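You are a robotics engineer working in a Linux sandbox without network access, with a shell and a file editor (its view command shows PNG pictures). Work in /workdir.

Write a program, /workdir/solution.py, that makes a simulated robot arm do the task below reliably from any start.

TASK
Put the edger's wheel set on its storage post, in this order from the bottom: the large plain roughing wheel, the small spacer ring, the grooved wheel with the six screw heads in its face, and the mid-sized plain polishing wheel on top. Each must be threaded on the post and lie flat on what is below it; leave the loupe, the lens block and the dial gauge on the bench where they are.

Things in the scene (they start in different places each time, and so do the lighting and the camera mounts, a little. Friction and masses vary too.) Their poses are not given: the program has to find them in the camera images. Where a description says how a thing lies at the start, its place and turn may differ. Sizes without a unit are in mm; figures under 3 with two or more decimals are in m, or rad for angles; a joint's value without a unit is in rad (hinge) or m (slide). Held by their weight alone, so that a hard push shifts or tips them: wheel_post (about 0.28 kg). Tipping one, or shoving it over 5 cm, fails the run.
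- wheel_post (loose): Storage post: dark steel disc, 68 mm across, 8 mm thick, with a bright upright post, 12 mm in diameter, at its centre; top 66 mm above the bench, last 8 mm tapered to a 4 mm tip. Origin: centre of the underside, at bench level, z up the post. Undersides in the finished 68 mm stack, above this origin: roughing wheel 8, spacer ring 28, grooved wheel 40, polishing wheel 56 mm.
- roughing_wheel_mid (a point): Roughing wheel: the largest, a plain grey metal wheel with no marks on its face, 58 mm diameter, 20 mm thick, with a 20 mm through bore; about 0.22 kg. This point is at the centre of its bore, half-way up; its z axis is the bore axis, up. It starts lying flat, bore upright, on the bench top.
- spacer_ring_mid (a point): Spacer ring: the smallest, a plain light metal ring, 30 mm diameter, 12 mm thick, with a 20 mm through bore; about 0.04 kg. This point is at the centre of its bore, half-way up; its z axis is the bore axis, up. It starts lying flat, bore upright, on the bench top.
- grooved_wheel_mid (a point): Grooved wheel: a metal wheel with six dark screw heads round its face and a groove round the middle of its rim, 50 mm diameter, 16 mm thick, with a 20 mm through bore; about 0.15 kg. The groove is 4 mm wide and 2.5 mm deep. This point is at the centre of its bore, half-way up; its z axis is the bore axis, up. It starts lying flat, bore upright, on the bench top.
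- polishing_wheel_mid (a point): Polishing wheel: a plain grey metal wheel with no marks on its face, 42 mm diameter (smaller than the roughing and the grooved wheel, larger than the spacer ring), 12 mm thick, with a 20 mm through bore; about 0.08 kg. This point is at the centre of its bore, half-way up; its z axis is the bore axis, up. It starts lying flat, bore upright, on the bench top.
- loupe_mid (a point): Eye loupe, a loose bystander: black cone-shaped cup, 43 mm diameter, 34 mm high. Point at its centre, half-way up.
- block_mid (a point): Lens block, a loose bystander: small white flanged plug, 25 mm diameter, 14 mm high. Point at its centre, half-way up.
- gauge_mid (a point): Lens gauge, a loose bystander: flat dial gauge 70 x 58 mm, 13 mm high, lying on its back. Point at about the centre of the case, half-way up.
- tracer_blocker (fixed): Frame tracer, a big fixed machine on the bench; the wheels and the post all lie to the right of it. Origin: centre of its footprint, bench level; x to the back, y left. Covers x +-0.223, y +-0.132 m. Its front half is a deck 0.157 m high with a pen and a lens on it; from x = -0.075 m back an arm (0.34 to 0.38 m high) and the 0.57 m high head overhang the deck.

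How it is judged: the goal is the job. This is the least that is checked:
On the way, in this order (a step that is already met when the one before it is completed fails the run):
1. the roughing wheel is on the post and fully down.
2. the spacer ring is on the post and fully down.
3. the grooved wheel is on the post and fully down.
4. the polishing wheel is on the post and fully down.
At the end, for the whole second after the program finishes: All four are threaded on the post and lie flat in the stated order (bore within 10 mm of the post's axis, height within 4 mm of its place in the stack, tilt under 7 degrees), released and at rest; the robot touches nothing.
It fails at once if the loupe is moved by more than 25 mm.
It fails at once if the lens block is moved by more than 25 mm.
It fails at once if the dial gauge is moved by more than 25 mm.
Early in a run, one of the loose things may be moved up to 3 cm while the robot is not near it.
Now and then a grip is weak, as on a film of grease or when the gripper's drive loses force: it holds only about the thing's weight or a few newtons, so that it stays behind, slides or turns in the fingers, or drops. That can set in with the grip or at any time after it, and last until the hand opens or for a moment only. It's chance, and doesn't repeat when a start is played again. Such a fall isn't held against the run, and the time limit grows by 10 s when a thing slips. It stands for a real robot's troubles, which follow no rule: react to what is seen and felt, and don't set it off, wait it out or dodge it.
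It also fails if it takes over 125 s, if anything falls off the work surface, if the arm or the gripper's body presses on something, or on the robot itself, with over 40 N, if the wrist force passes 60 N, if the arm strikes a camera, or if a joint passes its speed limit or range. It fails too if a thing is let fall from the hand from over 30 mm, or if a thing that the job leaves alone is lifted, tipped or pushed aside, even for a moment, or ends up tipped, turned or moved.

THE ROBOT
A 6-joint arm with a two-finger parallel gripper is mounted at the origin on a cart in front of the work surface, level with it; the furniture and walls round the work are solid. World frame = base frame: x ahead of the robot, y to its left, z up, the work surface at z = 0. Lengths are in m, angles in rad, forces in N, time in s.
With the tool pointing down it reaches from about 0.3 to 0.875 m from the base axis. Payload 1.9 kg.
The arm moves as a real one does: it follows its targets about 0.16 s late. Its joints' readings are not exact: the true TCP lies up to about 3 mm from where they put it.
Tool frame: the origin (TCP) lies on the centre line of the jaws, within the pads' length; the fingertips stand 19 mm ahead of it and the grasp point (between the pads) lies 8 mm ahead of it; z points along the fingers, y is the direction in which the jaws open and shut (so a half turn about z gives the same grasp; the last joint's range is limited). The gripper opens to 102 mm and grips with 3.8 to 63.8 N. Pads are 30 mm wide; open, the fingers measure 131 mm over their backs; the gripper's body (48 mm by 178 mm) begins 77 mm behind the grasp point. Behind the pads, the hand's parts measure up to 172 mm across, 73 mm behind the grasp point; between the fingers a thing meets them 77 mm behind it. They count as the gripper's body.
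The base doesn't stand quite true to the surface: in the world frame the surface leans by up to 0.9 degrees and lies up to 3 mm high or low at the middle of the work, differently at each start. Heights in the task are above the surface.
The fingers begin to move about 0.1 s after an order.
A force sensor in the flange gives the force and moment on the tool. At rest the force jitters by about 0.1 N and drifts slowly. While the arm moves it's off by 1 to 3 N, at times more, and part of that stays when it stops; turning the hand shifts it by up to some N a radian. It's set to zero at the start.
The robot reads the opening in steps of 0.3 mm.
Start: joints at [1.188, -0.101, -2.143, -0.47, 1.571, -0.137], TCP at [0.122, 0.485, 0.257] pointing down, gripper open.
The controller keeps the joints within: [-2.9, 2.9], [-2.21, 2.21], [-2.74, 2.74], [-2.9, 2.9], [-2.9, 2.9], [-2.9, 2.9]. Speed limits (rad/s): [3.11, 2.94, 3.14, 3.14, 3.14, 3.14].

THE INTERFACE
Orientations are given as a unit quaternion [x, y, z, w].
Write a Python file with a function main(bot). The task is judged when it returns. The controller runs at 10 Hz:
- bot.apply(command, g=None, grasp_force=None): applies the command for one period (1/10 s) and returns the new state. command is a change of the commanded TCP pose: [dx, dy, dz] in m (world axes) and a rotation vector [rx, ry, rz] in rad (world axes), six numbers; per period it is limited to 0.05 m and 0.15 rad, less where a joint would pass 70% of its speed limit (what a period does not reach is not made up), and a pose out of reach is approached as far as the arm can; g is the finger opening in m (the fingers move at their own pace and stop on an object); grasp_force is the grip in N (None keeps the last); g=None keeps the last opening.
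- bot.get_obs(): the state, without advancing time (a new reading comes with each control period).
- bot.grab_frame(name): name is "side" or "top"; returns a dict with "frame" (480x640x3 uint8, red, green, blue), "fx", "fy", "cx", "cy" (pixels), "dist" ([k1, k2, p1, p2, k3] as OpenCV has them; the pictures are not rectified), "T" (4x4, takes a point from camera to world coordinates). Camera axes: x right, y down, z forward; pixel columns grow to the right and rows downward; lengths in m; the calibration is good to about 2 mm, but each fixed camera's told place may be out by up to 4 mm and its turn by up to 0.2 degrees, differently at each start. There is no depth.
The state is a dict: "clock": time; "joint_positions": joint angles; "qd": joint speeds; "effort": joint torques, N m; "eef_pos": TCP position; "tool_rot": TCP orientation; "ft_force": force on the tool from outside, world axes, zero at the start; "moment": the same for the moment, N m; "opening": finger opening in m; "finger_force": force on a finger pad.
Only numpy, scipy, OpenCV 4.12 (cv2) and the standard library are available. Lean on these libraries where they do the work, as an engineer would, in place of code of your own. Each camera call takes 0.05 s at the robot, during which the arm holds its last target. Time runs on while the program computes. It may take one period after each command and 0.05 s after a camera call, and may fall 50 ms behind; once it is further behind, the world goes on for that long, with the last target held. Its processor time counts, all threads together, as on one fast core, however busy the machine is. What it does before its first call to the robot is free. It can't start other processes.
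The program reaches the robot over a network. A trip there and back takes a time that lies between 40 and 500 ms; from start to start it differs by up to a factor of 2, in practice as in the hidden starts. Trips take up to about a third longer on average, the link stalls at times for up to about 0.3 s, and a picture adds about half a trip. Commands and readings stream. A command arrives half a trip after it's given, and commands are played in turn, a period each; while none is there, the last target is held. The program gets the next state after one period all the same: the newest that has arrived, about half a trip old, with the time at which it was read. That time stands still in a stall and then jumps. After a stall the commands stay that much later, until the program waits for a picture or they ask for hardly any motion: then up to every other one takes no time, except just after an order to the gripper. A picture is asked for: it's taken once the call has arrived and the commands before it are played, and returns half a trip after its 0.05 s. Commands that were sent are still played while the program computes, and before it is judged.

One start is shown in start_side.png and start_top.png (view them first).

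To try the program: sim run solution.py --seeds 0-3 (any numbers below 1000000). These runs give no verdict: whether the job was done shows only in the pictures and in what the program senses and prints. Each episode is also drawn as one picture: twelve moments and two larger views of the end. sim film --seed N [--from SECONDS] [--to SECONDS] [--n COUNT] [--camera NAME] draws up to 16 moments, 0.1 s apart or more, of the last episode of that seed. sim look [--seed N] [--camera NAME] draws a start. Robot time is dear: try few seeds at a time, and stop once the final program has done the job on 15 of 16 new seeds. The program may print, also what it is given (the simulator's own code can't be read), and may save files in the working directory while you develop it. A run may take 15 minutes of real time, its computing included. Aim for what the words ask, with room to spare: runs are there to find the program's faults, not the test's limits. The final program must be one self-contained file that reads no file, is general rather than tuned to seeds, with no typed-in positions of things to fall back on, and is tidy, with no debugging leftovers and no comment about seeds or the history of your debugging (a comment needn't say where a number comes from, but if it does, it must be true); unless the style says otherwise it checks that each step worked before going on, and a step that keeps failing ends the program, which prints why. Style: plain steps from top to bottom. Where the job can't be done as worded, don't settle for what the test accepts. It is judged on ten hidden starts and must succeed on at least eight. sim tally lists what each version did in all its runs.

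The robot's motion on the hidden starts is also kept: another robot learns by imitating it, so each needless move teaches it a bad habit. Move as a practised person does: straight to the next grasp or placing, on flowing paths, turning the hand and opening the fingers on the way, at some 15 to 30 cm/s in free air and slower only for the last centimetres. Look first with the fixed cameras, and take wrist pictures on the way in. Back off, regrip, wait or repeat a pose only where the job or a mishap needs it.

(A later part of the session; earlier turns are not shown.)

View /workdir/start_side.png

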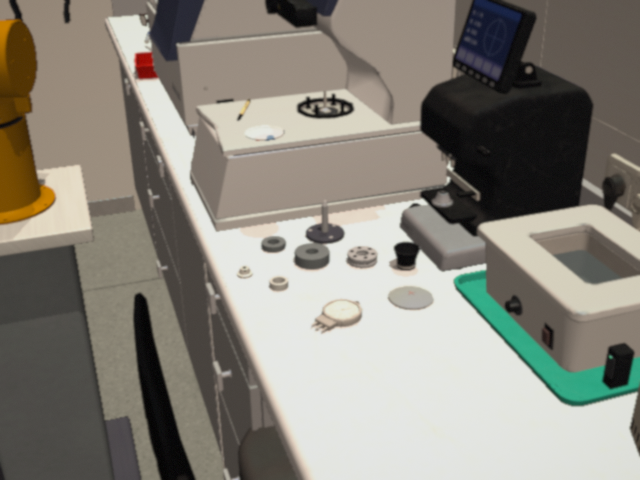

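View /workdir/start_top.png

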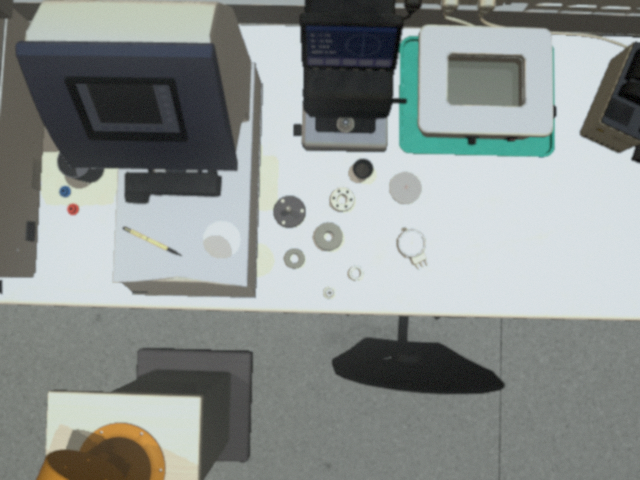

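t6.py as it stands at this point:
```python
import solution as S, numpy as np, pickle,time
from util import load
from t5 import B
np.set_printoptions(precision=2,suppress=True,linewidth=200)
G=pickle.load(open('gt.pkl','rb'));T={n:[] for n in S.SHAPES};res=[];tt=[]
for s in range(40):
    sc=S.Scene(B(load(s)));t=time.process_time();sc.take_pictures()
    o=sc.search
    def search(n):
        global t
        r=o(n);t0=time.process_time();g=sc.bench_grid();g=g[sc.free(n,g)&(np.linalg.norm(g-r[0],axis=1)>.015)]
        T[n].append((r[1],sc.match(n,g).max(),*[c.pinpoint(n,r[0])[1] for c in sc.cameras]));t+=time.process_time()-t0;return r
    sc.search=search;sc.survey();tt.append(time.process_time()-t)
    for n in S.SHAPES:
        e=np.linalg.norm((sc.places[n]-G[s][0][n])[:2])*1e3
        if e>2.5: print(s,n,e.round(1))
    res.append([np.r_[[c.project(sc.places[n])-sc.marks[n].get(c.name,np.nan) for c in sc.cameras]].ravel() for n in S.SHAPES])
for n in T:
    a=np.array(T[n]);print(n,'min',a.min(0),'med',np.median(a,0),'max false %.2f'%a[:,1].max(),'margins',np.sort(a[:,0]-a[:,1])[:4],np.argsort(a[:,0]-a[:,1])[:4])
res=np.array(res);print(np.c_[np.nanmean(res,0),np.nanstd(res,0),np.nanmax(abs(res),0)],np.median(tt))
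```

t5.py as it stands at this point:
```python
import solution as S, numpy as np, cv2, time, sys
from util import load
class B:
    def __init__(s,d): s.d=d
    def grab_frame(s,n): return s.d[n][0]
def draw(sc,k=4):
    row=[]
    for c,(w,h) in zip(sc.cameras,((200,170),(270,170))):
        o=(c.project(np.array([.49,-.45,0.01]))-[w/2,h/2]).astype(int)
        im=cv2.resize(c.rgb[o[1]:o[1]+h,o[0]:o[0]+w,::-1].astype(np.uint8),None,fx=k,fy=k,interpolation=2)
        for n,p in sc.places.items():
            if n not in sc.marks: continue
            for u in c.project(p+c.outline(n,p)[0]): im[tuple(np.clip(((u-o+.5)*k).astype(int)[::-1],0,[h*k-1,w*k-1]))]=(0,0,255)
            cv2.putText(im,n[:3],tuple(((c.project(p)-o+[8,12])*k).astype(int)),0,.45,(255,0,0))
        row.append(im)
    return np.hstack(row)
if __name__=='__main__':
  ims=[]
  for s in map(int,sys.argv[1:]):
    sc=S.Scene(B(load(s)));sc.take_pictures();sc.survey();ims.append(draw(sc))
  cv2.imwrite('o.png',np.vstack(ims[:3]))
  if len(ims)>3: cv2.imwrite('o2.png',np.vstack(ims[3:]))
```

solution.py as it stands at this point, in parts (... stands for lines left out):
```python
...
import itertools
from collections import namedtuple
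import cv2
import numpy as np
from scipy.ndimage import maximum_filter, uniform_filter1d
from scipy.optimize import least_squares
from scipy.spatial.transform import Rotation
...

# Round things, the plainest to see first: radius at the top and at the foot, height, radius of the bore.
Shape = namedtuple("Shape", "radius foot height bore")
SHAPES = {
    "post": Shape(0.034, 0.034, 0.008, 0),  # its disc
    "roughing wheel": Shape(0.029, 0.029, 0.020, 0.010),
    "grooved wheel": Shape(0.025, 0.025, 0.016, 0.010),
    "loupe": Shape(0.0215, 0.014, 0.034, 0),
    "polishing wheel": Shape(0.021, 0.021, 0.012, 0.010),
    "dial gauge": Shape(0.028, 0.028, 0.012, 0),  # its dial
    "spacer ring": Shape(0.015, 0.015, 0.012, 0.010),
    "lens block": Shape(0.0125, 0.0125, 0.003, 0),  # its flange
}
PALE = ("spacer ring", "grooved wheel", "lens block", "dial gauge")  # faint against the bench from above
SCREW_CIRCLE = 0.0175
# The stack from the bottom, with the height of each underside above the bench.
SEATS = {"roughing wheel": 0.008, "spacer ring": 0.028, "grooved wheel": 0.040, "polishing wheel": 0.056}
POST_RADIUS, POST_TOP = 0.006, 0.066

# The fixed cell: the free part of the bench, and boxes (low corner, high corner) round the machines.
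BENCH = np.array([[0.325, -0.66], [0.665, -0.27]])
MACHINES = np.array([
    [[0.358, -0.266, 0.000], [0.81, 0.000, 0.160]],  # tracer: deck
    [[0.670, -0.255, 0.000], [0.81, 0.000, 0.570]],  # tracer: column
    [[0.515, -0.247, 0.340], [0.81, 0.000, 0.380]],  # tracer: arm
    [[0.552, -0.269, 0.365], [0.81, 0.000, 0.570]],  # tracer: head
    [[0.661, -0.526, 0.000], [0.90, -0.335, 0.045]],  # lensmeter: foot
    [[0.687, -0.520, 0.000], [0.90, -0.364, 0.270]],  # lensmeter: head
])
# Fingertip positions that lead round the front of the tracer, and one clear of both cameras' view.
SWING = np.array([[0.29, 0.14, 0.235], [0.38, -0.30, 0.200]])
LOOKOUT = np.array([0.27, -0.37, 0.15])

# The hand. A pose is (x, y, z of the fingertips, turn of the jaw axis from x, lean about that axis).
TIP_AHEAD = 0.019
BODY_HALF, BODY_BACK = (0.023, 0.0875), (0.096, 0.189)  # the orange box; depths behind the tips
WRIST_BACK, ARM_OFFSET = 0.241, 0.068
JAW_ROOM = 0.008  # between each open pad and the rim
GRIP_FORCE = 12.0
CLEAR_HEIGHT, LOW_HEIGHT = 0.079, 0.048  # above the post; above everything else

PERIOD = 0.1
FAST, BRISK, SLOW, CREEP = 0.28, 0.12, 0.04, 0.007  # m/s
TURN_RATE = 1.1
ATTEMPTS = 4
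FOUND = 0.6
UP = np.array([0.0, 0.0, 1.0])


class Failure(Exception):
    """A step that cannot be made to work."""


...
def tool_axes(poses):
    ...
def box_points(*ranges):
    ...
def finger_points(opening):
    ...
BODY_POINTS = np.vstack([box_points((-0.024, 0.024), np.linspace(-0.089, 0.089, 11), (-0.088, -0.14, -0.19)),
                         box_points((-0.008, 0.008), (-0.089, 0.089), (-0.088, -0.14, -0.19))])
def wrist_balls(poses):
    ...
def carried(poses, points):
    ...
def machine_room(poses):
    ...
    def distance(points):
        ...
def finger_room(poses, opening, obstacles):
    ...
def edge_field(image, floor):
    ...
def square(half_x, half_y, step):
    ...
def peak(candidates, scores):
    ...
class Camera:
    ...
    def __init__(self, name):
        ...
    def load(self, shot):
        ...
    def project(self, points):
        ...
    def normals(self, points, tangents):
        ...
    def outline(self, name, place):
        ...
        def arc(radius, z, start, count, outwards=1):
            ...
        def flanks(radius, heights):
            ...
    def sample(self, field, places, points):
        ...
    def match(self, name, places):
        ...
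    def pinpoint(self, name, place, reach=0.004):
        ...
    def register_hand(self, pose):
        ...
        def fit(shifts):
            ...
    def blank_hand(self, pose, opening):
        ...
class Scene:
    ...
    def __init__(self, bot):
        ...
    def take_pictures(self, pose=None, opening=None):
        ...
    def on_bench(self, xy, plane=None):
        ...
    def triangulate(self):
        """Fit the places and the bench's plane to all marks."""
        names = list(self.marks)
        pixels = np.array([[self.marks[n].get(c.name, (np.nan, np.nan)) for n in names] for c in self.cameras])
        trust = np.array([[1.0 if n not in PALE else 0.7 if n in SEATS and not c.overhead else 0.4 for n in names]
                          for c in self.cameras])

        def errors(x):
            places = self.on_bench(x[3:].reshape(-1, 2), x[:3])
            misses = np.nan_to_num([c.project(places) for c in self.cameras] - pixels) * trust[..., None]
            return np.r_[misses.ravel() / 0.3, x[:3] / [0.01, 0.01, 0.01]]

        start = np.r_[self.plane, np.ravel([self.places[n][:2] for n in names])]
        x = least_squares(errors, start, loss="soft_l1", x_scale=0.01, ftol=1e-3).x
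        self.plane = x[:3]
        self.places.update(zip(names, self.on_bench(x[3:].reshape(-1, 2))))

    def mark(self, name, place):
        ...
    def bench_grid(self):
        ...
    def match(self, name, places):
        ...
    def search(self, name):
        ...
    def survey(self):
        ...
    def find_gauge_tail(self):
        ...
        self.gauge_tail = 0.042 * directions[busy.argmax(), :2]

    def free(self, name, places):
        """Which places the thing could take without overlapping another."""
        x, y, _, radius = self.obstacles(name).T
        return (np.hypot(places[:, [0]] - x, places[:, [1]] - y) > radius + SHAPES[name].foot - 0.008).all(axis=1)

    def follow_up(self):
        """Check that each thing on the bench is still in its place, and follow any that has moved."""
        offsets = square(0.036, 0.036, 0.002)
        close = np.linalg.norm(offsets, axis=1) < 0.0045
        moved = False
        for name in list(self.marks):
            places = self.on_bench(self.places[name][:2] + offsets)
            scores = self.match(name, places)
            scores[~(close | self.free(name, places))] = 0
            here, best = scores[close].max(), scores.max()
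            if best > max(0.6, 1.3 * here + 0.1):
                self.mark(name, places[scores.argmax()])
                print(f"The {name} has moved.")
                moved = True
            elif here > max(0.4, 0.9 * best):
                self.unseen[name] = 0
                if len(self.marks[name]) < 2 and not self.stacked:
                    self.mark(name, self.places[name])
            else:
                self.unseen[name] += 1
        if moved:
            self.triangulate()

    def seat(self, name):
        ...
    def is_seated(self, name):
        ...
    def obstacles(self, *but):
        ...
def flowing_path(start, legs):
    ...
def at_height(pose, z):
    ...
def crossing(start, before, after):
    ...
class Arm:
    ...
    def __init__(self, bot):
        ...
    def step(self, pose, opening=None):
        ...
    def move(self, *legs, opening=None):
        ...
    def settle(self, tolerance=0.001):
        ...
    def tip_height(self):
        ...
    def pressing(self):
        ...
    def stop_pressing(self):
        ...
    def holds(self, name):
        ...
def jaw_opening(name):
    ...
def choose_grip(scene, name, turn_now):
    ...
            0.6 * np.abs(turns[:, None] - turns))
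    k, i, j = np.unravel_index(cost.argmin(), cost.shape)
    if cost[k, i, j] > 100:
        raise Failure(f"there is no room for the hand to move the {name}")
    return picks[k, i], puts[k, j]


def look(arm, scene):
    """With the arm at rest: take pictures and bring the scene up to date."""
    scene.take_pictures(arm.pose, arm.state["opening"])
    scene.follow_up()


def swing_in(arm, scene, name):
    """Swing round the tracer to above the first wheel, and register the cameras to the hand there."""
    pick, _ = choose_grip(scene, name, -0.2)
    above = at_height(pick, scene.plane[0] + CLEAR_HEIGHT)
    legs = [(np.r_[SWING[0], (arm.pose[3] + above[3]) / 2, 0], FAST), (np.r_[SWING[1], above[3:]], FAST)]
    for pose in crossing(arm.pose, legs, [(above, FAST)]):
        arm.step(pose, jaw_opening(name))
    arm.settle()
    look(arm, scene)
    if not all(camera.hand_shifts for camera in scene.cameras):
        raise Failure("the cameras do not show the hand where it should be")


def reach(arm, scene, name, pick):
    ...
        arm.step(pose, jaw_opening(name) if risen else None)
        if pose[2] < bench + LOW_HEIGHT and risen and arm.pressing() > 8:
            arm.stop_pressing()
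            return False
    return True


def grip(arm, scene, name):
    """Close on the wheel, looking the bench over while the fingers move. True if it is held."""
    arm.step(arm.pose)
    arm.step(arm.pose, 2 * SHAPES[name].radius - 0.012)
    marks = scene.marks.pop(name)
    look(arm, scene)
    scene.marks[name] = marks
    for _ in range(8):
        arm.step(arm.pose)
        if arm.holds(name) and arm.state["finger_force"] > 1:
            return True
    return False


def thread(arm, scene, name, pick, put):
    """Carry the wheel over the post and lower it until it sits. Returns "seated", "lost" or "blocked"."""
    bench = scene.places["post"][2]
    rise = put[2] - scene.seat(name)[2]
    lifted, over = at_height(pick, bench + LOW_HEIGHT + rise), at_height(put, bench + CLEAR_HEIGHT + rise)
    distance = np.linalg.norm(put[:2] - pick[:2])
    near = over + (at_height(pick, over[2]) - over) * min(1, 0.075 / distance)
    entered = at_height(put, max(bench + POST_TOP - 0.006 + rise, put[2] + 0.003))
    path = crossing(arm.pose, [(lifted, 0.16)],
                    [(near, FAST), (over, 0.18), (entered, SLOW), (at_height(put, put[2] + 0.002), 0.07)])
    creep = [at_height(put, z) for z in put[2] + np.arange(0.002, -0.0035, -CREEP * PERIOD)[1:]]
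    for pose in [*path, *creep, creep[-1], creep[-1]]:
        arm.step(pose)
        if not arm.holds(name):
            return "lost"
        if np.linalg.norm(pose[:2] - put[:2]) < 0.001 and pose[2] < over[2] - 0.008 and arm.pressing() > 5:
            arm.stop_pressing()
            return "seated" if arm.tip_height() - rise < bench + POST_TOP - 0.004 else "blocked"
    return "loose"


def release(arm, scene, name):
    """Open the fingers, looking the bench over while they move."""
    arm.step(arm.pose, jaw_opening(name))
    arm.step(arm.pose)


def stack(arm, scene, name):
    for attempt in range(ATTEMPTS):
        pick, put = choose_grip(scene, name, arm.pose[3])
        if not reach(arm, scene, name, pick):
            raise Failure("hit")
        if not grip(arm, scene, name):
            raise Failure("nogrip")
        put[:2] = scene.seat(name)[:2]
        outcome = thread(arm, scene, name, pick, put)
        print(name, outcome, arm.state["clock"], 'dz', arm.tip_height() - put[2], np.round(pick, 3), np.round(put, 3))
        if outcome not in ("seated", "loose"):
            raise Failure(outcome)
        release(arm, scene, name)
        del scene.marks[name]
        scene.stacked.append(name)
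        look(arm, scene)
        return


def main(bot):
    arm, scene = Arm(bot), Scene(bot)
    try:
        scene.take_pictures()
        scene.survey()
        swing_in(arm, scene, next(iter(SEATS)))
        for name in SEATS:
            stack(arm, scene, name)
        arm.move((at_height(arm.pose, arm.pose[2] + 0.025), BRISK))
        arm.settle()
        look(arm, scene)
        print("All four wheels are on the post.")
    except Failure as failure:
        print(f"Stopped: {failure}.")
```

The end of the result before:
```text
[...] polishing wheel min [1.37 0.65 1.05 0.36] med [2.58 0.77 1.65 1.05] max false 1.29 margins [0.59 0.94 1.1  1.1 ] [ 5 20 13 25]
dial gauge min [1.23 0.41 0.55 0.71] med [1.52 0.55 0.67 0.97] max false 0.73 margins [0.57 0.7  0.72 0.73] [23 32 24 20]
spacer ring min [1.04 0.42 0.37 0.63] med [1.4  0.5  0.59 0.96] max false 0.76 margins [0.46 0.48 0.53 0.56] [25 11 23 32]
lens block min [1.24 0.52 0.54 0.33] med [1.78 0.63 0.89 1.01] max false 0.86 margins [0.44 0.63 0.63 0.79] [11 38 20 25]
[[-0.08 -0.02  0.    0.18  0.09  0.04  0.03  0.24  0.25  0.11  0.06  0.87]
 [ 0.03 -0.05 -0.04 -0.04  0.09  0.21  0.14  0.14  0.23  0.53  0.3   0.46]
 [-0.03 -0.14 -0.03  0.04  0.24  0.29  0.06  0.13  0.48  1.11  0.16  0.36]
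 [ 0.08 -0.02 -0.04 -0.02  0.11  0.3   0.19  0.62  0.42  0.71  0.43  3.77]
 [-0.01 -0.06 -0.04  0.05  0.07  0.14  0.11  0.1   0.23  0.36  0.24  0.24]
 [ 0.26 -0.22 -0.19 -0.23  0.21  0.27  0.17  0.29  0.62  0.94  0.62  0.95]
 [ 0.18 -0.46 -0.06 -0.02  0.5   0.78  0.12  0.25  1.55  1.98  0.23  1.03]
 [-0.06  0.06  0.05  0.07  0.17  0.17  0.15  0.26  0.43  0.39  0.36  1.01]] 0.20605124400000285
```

```bash
cd /workdir; python3 - <<'E'
s=open('solution.py').read()
a='    "loupe": Shape(0.0215, 0.014, 0.034, 0),\n';b='    "polishing wheel": Shape(0.021, 0.021, 0.012, 0.010),\n'
s=s.replace(a+b,b+a)
i=s.index('        trust = np');j=s.index('\n\n        def errors')
s=s[:i]+'        trust = np.array([TRUST.get(n, (1, 1)) for n in names]).T'+s[j:]
i=s.index('PALE = ');j=s.index('SCREW_CIRCLE =')
s=s[:i]+'''# Weights of the top and the side camera for the things that they show less clearly.
TRUST = {"spacer ring": (0.2, 0.8), "loupe": (0.6, 0.6), "dial gauge": (0.4, 0.4), "lens block": (0.5, 0.5)}
'''+s[j:]
open('solution.py','w').write(s)
E
python3 t6.py | grep -v 'gauge [0-9]'; python3 t5.py 20 5 11 25 30
cat > t7.py <<'E'
import solution as S, numpy as np, pickle,time
from scipy.spatial.transform import Rotation as R
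np.set_printoptions(precision=2,suppress=True,linewidth=200)
log,pics=pickle.load(open('probe.pkl','rb'))
class B:
    def grab_frame(s,n): return s.p[n=='side']
b=B();b.p=pics[0];sc=S.Scene(b);sc.take_pictures();sc.survey()
for p in pics[1:]:
    b.p=p;o=p[2];M=R.from_quat(o['tool_rot']).as_matrix()
    pose=np.r_[o['eef_pos']+.019*M[:,2],np.arctan2(M[1,0],M[0,0])+np.pi/2,0]
    t=time.process_time();sc.take_pictures(pose,o['opening']);t1=time.process_time();sc.follow_up()
    print(pose,[c.hand_shifts[-1:] for c in sc.cameras],len(sc.top.hand_shifts),len(sc.side.hand_shifts),sc.on_bench(np.array([.44,-.39]))*1e3,sc.plane*1e3,sc.places['post']*1e3,list(sc.unseen.values()),round(t1-t,3),round(time.process_time()-t1,3))
E
python3 t7.py
```

View /workdir/o.png

```text
2 grooved wheel 3.1
20 lens block 8.1
21 lens block 3.1
23 lens block 2.7
30 grooved wheel 3.8
30 lens block 3.0
33 lens block 3.0
38 lens block 5.7
post min [2.42 1.28 1.39 0.85] med [2.61 1.53 1.53 1.1 ] max false 1.93 margins [0.64 0.67 0.69 0.71] [18 16  2  3]
roughing wheel min [2.06 0.75 1.13 0.83] med [2.7  0.96 1.59 1.22] max false 1.16 margins [1.09 1.19 1.32 1.36] [20 30 23 25]
grooved wheel min [1.85 0.6  0.7  1.01] med [2.14 0.69 1.   1.22] max false 1.06 margins [1.02 1.07 1.15 1.16] [31 20 28  6]
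polishing wheel min [1.84 1.16 1.26 0.59] med [2.6  1.38 1.65 1.05] max false 1.72 margins [0.5  0.67 0.79 0.8 ] [20 30 21 25]
loupe min [1.77 0.64 1.12 0.89] med [2.43 0.92 1.25 1.18] max false 1.27 margins [1.01 1.16 1.18 1.24] [ 1 11 27  2]
dial gauge min [1.23 0.41 0.55 0.71] med [1.52 0.55 0.67 0.97] max false 0.73 margins [0.57 0.7  0.72 0.73] [23 32 24 20]
spacer ring min [1.04 0.42 0.37 0.63] med [1.4  0.5  0.59 0.96] max false 0.76 margins [0.46 0.48 0.53 0.56] [25 11 23 32]
lens block min [1.24 0.52 0.54 0.33] med [1.78 0.62 0.89 1.01] max false 0.86 margins [0.44 0.63 0.63 0.79] [11 38 20 25]
[[-0.07 -0.02  0.    0.16  0.08  0.04  0.02  0.22  0.25  0.12  0.05  0.84]
 [ 0.04 -0.04 -0.04 -0.05  0.08  0.21  0.14  0.11  0.19  0.51  0.31  0.23]
 [ 0.   -0.11 -0.06  0.04  0.07  0.23  0.13  0.13  0.13  0.98  0.31  0.4 ]
 [ 0.   -0.05 -0.03  0.02  0.07  0.15  0.11  0.09  0.22  0.35  0.25  0.22]
 [ 0.13 -0.   -0.04 -0.1   0.16  0.27  0.2   0.72  0.62  0.63  0.5   4.27]
 [ 0.29 -0.21 -0.19 -0.27  0.19  0.27  0.17  0.26  0.57  0.93  0.63  0.81]
 [ 0.25 -0.49 -0.02 -0.    0.87  0.89  0.03  0.07  3.    2.31  0.06  0.16]
 [-0.04  0.06  0.05  0.04  0.15  0.17  0.14  0.23  0.39  0.41  0.36  1.08]] 0.18572303299999993
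The post has moved.
[ 0.38 -0.36  0.18  0.17  0.  ] [[array([-0.98, -2.65])], [array([ 0.21, -0.45])]] 1 1 [ 440.   -390.      2.23] [ 1.5  -2.72  7.66] [ 503.48 -478.37    1.38] [0, 0, 0, 0, 0, 0, 0, 0] 0.072 0.055
[ 0.45 -0.4   0.1   0.    0.  ] [[array([-0.77, -2.07])], [array([ 0.08, -0.24])]] 2 2 [ 440.   -390.      2.23] [ 1.5  -2.61  7.84] [ 503.84 -478.08    1.37] [0, 0, 0, 0, 0, 0, 1, 0] 0.045 0.03
[ 0.44 -0.39  0.03  0.    0.  ] [[array([-0.92, -2.33])], [array([-0.15, -0.68])]] 3 3 [ 440.   -390.      2.01] [ 1.29 -2.68  7.67] [ 503.94 -478.14    1.17] [0, 0, 0, 0, 0, 0, 2, 0] 0.06 0.032
[ 0.44 -0.39  0.01  0.    0.  ] [[array([-0.7 , -2.03])], [array([-0.24, -0.75])]] 4 4 [ 440.   -390.      1.65] [ 0.93 -2.7   7.57] [ 504.32 -477.94    0.81] [0, 0, 0, 0, 0, 0, 3, 0] 0.043 0.03
[ 0.44 -0.39  0.   -0.    0.  ] [[array([-0.75, -1.94])], [array([-0.37, -0.78])]] 5 5 [ 440.   -390.      1.26] [ 0.56 -2.81  7.31] [ 504.51 -477.98    0.44] [0, 0, 0, 0, 0, 0, 4, 0] 0.057 0.03
[ 0.44 -0.39  0.12  0.    0.  ] [[array([-0.57, -2.31])], [array([ 0.39, -0.11])]] 6 6 [ 440.   -390.      1.51] [ 0.79 -2.69  7.63] [ 504.39 -477.68    0.67] [0, 0, 0, 0, 0, 0, 5, 0] 0.06 0.034
The spacer ring has moved.
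[ 0.55 -0.39  0.12  0.77  0.  ] [[array([-0.39, -2.28])], [array([-0.58, -0.35])]] 7 7 [ 440.   -390.      1.46] [ 0.84 -1.22  7.43] [ 504.48 -477.55    0.73] [0, 0, 0, 1, 0, 0, 0, 0] 0.059 0.055
```

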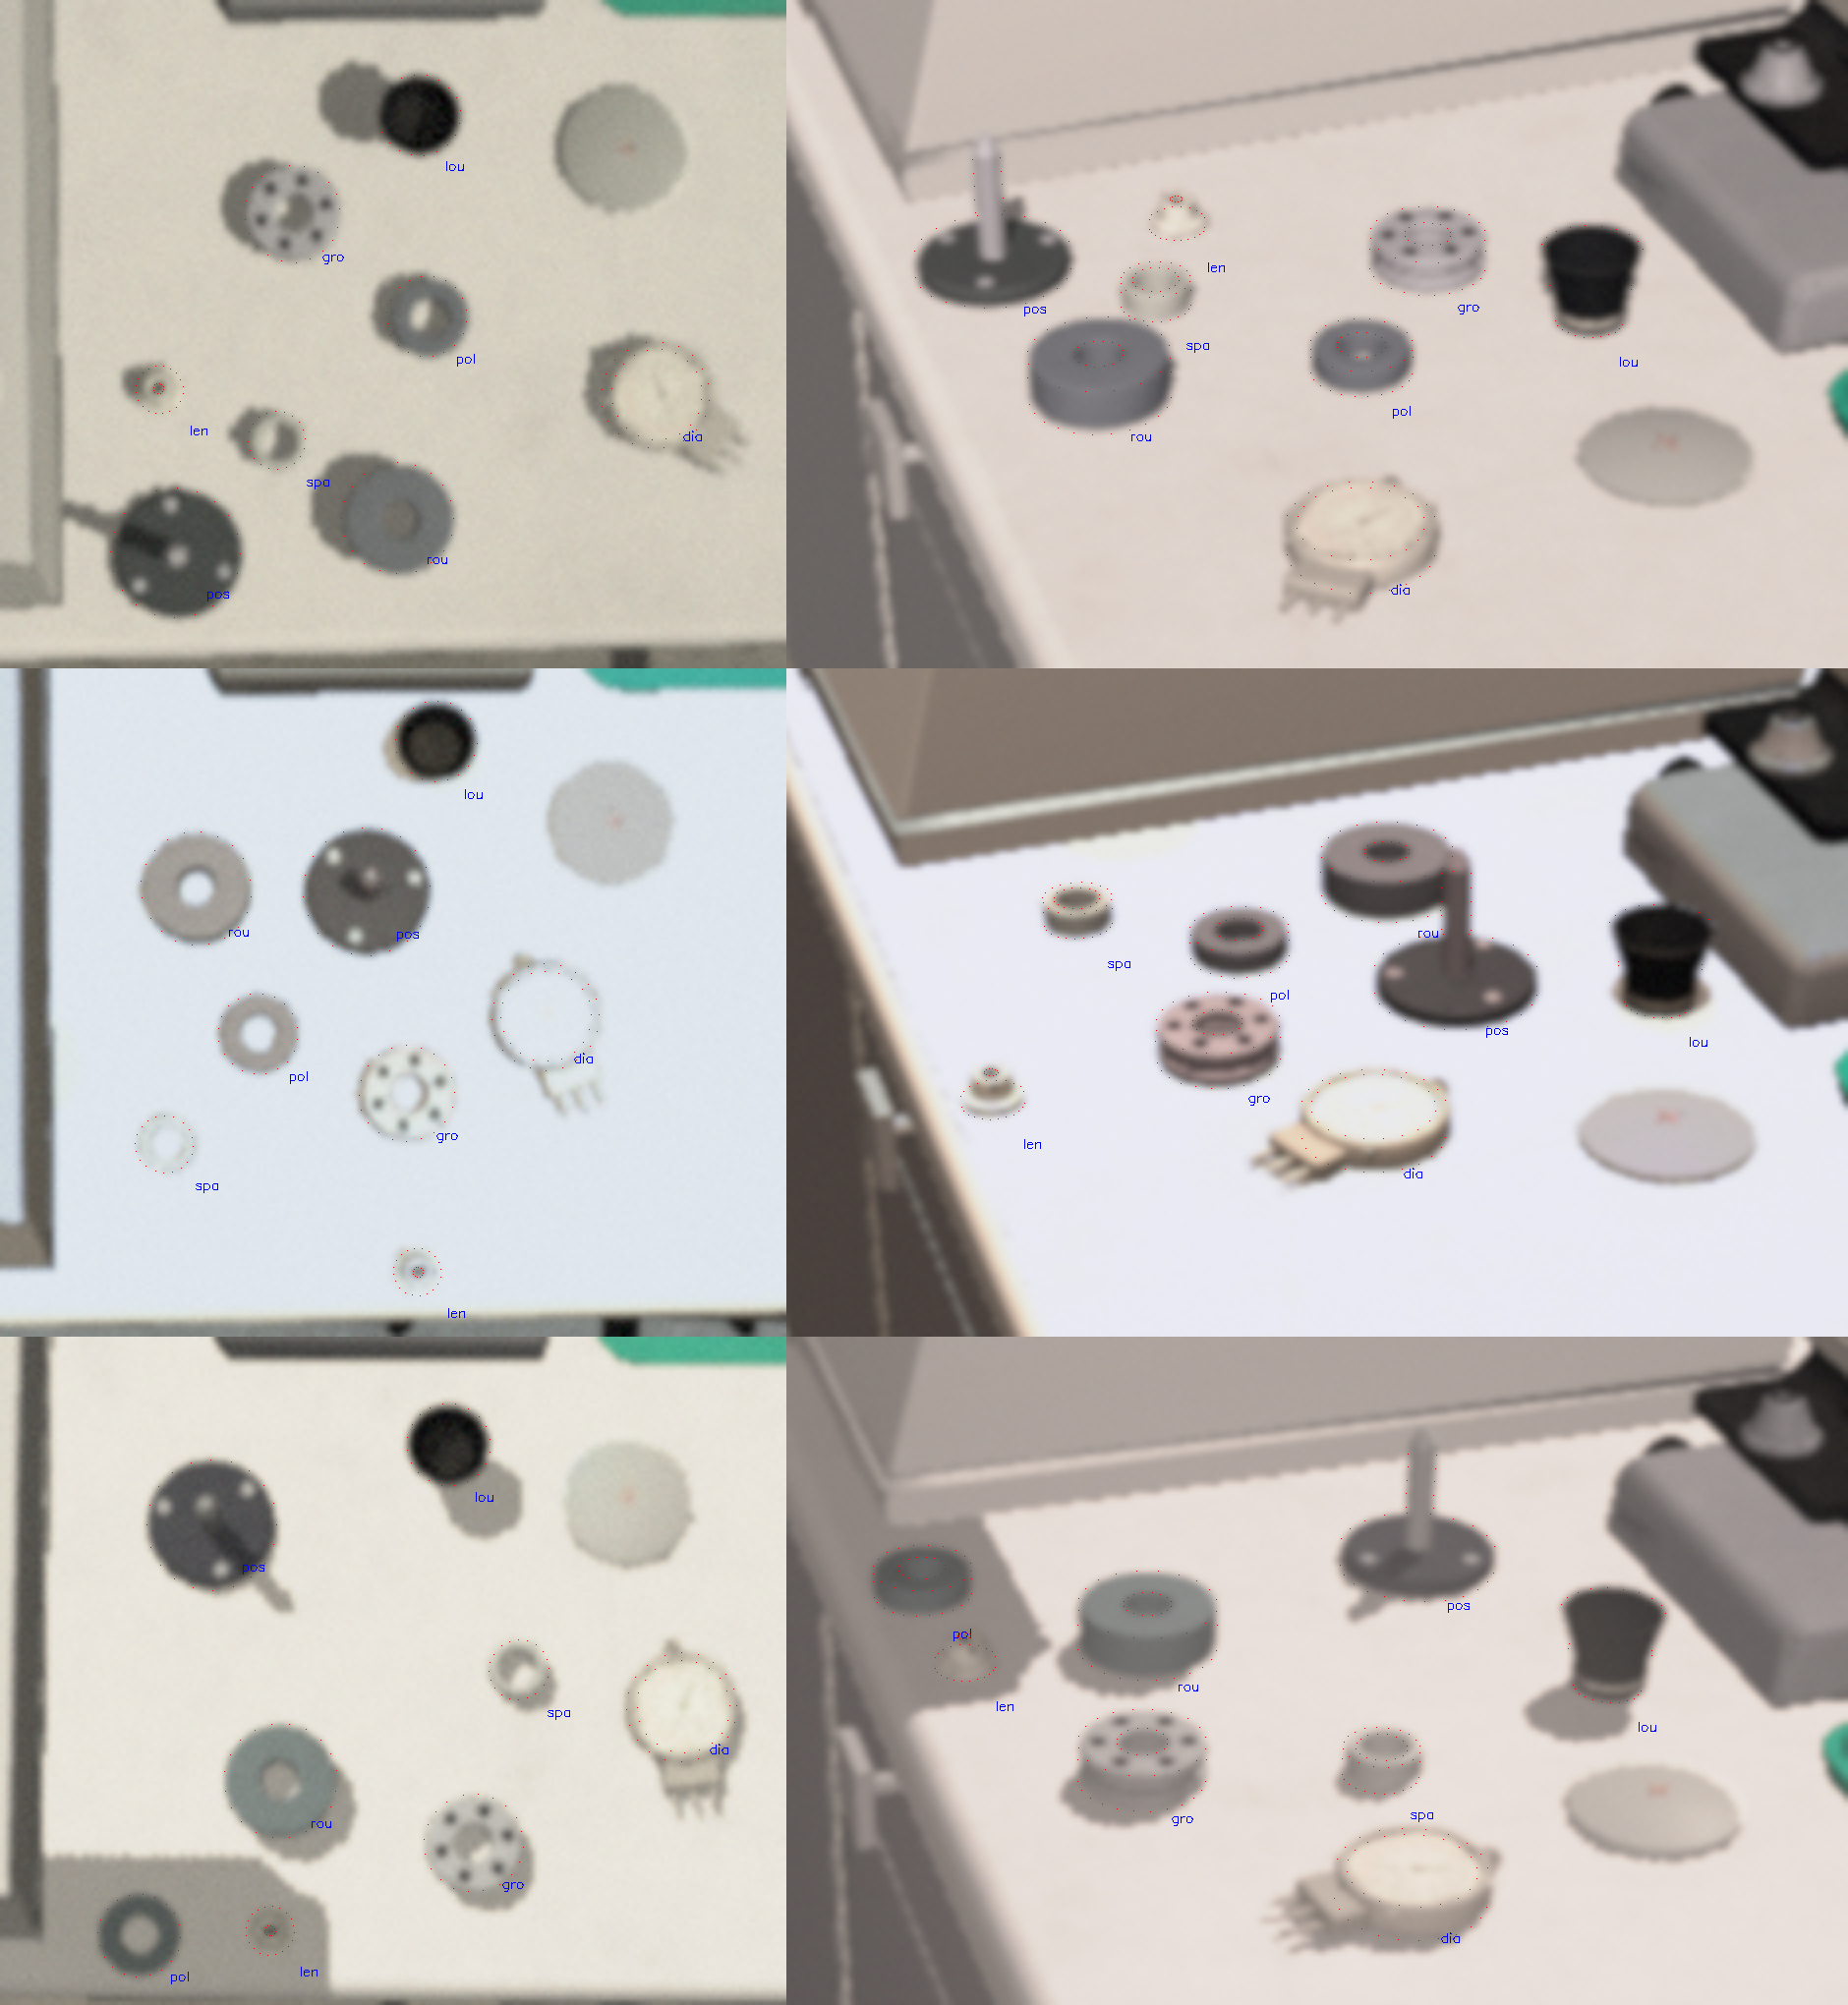

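```bash
cd /workdir; cat > ed.py <<'E'
s=open('solution.py').read()
def rep(a,b):
    global s
    assert s.count(a)==1,(s.count(a),a)
    s=s.replace(a,b)
def between(a,b,new):
    global s
    i=s.index(a);j=s.index(b,i) if b else len(s);s=s[:i]+new+s[j:]
def save(): open('solution.py','w').write(s)
E
python3 - <<'E'
from ed import *
rep("(0.096, 0.189)","(0.0967, 0.1897)")
rep("[0.27, -0.37, 0.15]","[0.25, -0.40, 0.13]")
rep("FOUND = 0.6\n","FOUND = 0.85  # a score over both cameras that clutter and shadows stay under\n")
between("    def follow_up","    def seat(",'''    def follow_up(self, skip=None):
        """Check that each thing on the bench is still in its place, and follow any that has moved."""
        offsets = square(0.036, 0.036, 0.002)
        close = np.linalg.norm(offsets, axis=1) < 0.0045
        for name in [name for name in self.marks if name != skip]:
            places = self.on_bench(self.places[name][:2] + offsets)
            scores = np.where(close | self.free(name, places), self.match(name, places), 0)
            here, best = scores[close].max(), scores.max()
            if best > max(FOUND, 1.25 * here + 0.1):
                print(f"The {name} has moved.")
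                self.mark(name, places[scores.argmax()])
                self.triangulate()
            else:
                self.unseen[name] = 0 if here > max(0.5, 0.9 * best) else self.unseen[name] + 1

''')
between("def look(arm","def swing_in",'''def look(arm, scene, held=None):
    """With the arm at rest: take pictures and bring the scene up to date."""
    scene.take_pictures(arm.pose, arm.state["opening"])
    scene.follow_up(skip=held)


''')
between("def grip(arm",None,'''def grip(arm, scene, name):
    """Close on the wheel, looking the bench over while the fingers move. True if it is held."""
    arm.step(arm.pose)
    arm.step(arm.pose, 2 * SHAPES[name].radius - 0.012)
    look(arm, scene, held=name)
    for _ in range(8):
        arm.step(arm.pose)
        if arm.holds(name) and arm.state["finger_force"] > 1:
            return True
    return False


def lower(arm, name, path, guard_height):
    """Follow a path with the wheel, then creep on down. Returns "touched", "untouched" or "lost"."""
    creep = [at_height(path[-1], path[-1][2] - min(CREEP * PERIOD * i, 0.005)) for i in range(1, 11)]
    for pose in [*path, *creep]:
        arm.step(pose)
        if not arm.holds(name):
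            return "lost"
        if np.linalg.norm(pose[:2] - path[-1][:2]) < 0.001 and pose[2] < guard_height and arm.pressing() > 5:
            arm.stop_pressing()
            return "touched"
    return "untouched"


def thread(arm, scene, name, pick, put):
    """Carry the wheel over the post and lower it. Returns as `lower`, or "blocked" if it sticks on top."""
    rise = pick[2] - scene.places[name][2]
    put = np.r_[scene.seat(name) + rise * UP, put[3:]]
    base = scene.places["post"][2] + rise
    lifted, over = at_height(pick, base + LOW_HEIGHT), at_height(put, base + CLEAR_HEIGHT)
    near = over + (at_height(pick, over[2]) - over) * min(1, 0.075 / np.linalg.norm(put[:2] - pick[:2]))
    entered, last = at_height(put, base + POST_TOP - 0.006), at_height(put, put[2] + 0.002)
    path = crossing(arm.pose, [(lifted, 0.16)], [(near, FAST), (over, 0.18), (entered, SLOW), (last, 0.07)])
    outcome = lower(arm, name, path, over[2] - 0.006)
    return "blocked" if outcome == "touched" and arm.tip_height() > base + POST_TOP - 0.004 else outcome


def put_back(arm, scene, name, pick):
    """Set a wheel that will not go on back in its old place, to be gripped afresh."""
    high = scene.plane[0] + CLEAR_HEIGHT + 0.01
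    legs = [(at_height(pick, high), FAST), (at_height(pick, pick[2] + 0.015), BRISK),
            (at_height(pick, pick[2] + 0.002), SLOW / 2)]
    lower(arm, name, crossing(arm.pose, [(at_height(arm.pose, high), BRISK)], legs), high - 0.02)


def release(arm, name):
    arm.step(arm.pose, jaw_opening(name))
    arm.step(arm.pose)


def find_again(arm, scene, name):
    """Move out of the cameras' view and look for the wheel. True if it sits in its place on the post."""
    clear = at_height(arm.pose, max(arm.pose[2], scene.plane[0] + CLEAR_HEIGHT))
    for pose in crossing(arm.pose, [(clear, BRISK)], [(np.r_[LOOKOUT, arm.pose[3:]], FAST)]):
        arm.step(pose)
    arm.settle(0.005)
    for _ in range(ATTEMPTS):
        scene.take_pictures()
        scene.marks.pop(name, None)
        scene.follow_up()
        place, score = scene.search(name)
        if score > FOUND:
            scene.mark(name, place)
            scene.triangulate()
            return False
        if scene.is_seated(name):
            return True
    raise Failure(f"the {name} is neither on the post nor lying flat on the bench")


def stack(arm, scene, name):
    """Put one wheel on the post, trying again after a mishap."""
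    if scene.unseen[name] > 1:
        find_again(arm, scene, name)
    for _ in range(ATTEMPTS):
        pick, put = choose_grip(scene, name, arm.pose[3])
        outcome = "missed"
        if reach(arm, scene, name, pick) and grip(arm, scene, name):
            outcome = thread(arm, scene, name, pick, put)
        if outcome == "blocked":
            put_back(arm, scene, name, pick)
        release(arm, name)
        look(arm, scene, held=name)
        if outcome == "touched" or outcome == "untouched" and scene.is_seated(name):
            break
        print(f"The {name} was {outcome}; looking for it.")
        if find_again(arm, scene, name):
            break
    else:
        raise Failure(f"the {name} did not go on the post in {ATTEMPTS} tries")
    scene.marks.pop(name, None)
    scene.stacked.append(name)
    print(f"The {name} is on the post.")


def main(bot):
    arm, scene = Arm(bot), Scene(bot)
    try:
        scene.take_pictures()
        scene.survey()
        swing_in(arm, scene, next(iter(SEATS)))
        for name in SEATS:
            stack(arm, scene, name)
        arm.move((at_height(arm.pose, arm.pose[2] + 0.03), BRISK))
        arm.settle()
        scene.take_pictures()
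        print("Done.")
    except Failure as failure:
        print(f"Stopped: {failure}.")
''')
save()
E
cat > tail.py <<'E'

_main=main
def main(bot):
    import pickle,time,os
    L=[]
    class W:
        def get_obs(s): o=bot.get_obs();L.append(('obs',o));return o
        def apply(s,c,g=None,f=None): o=bot.apply(c,g,f);L.append(('apply',o,np.array(c),g));return o
        def grab_frame(s,n): f=bot.grab_frame(n);L.append(('frame',f,n));return f
    G=globals();lo=G['lower']
    def lower(arm,name,path,gh):
        r=lo(arm,name,path,gh);print('   %s t=%.1f dz=%.1f xy=%s turn=%.0f lean=%.0f room=%.0f'%(r,arm.state['clock'],(arm.tip_height()-path[-1][2]+.002)*1e3,path[-1][:2].round(3),*np.degrees(path[-1][3:]),machine_room(path).min()*1e3));return r
    G['lower']=lower
    try: _main(W())
    finally:
        os.makedirs('logs',exist_ok=True);pickle.dump(L,open('logs/new_%d.pkl'%time.time_ns(),'wb'))
E
cat > go.sh <<'E'
cat solution.py tail.py > dev.py
for s in "$@"; do sim run dev.py --seeds $s | grep -v '^1 run\|printed:\|is on the post\.'; mv logs/new_*.pkl logs/$s.pkl; done
E
bash go.sh 0
```

```text
seed 0: ran (38.34 s, 0.28 s of it while the program computed)
  peaks (forces smoothed over 0.04 s; joint_speed as a share of its limit): {'wrist_N': 13.76, 'joint_speed': 0.4}
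    The post has moved.
       touched t=10.9 dz=0.7 xy=[ 0.504 -0.478] turn=-15 lean=0 room=28
       lost t=14.5 dz=-11.9 xy=[ 0.504 -0.478] turn=-15 lean=0 room=74
    The spacer ring was lost; looking for it.
       touched t=22.5 dz=1.0 xy=[ 0.505 -0.477] turn=-15 lean=0 room=73
       touched t=29.2 dz=0.5 xy=[ 0.504 -0.478] turn=38 lean=6 room=10
       touched t=35.1 dz=0.4 xy=[ 0.504 -0.478] turn=-8 lean=0 room=26
    Done.
seed 0 drawn, picture: /workdir/pics/film_44_0.png
```

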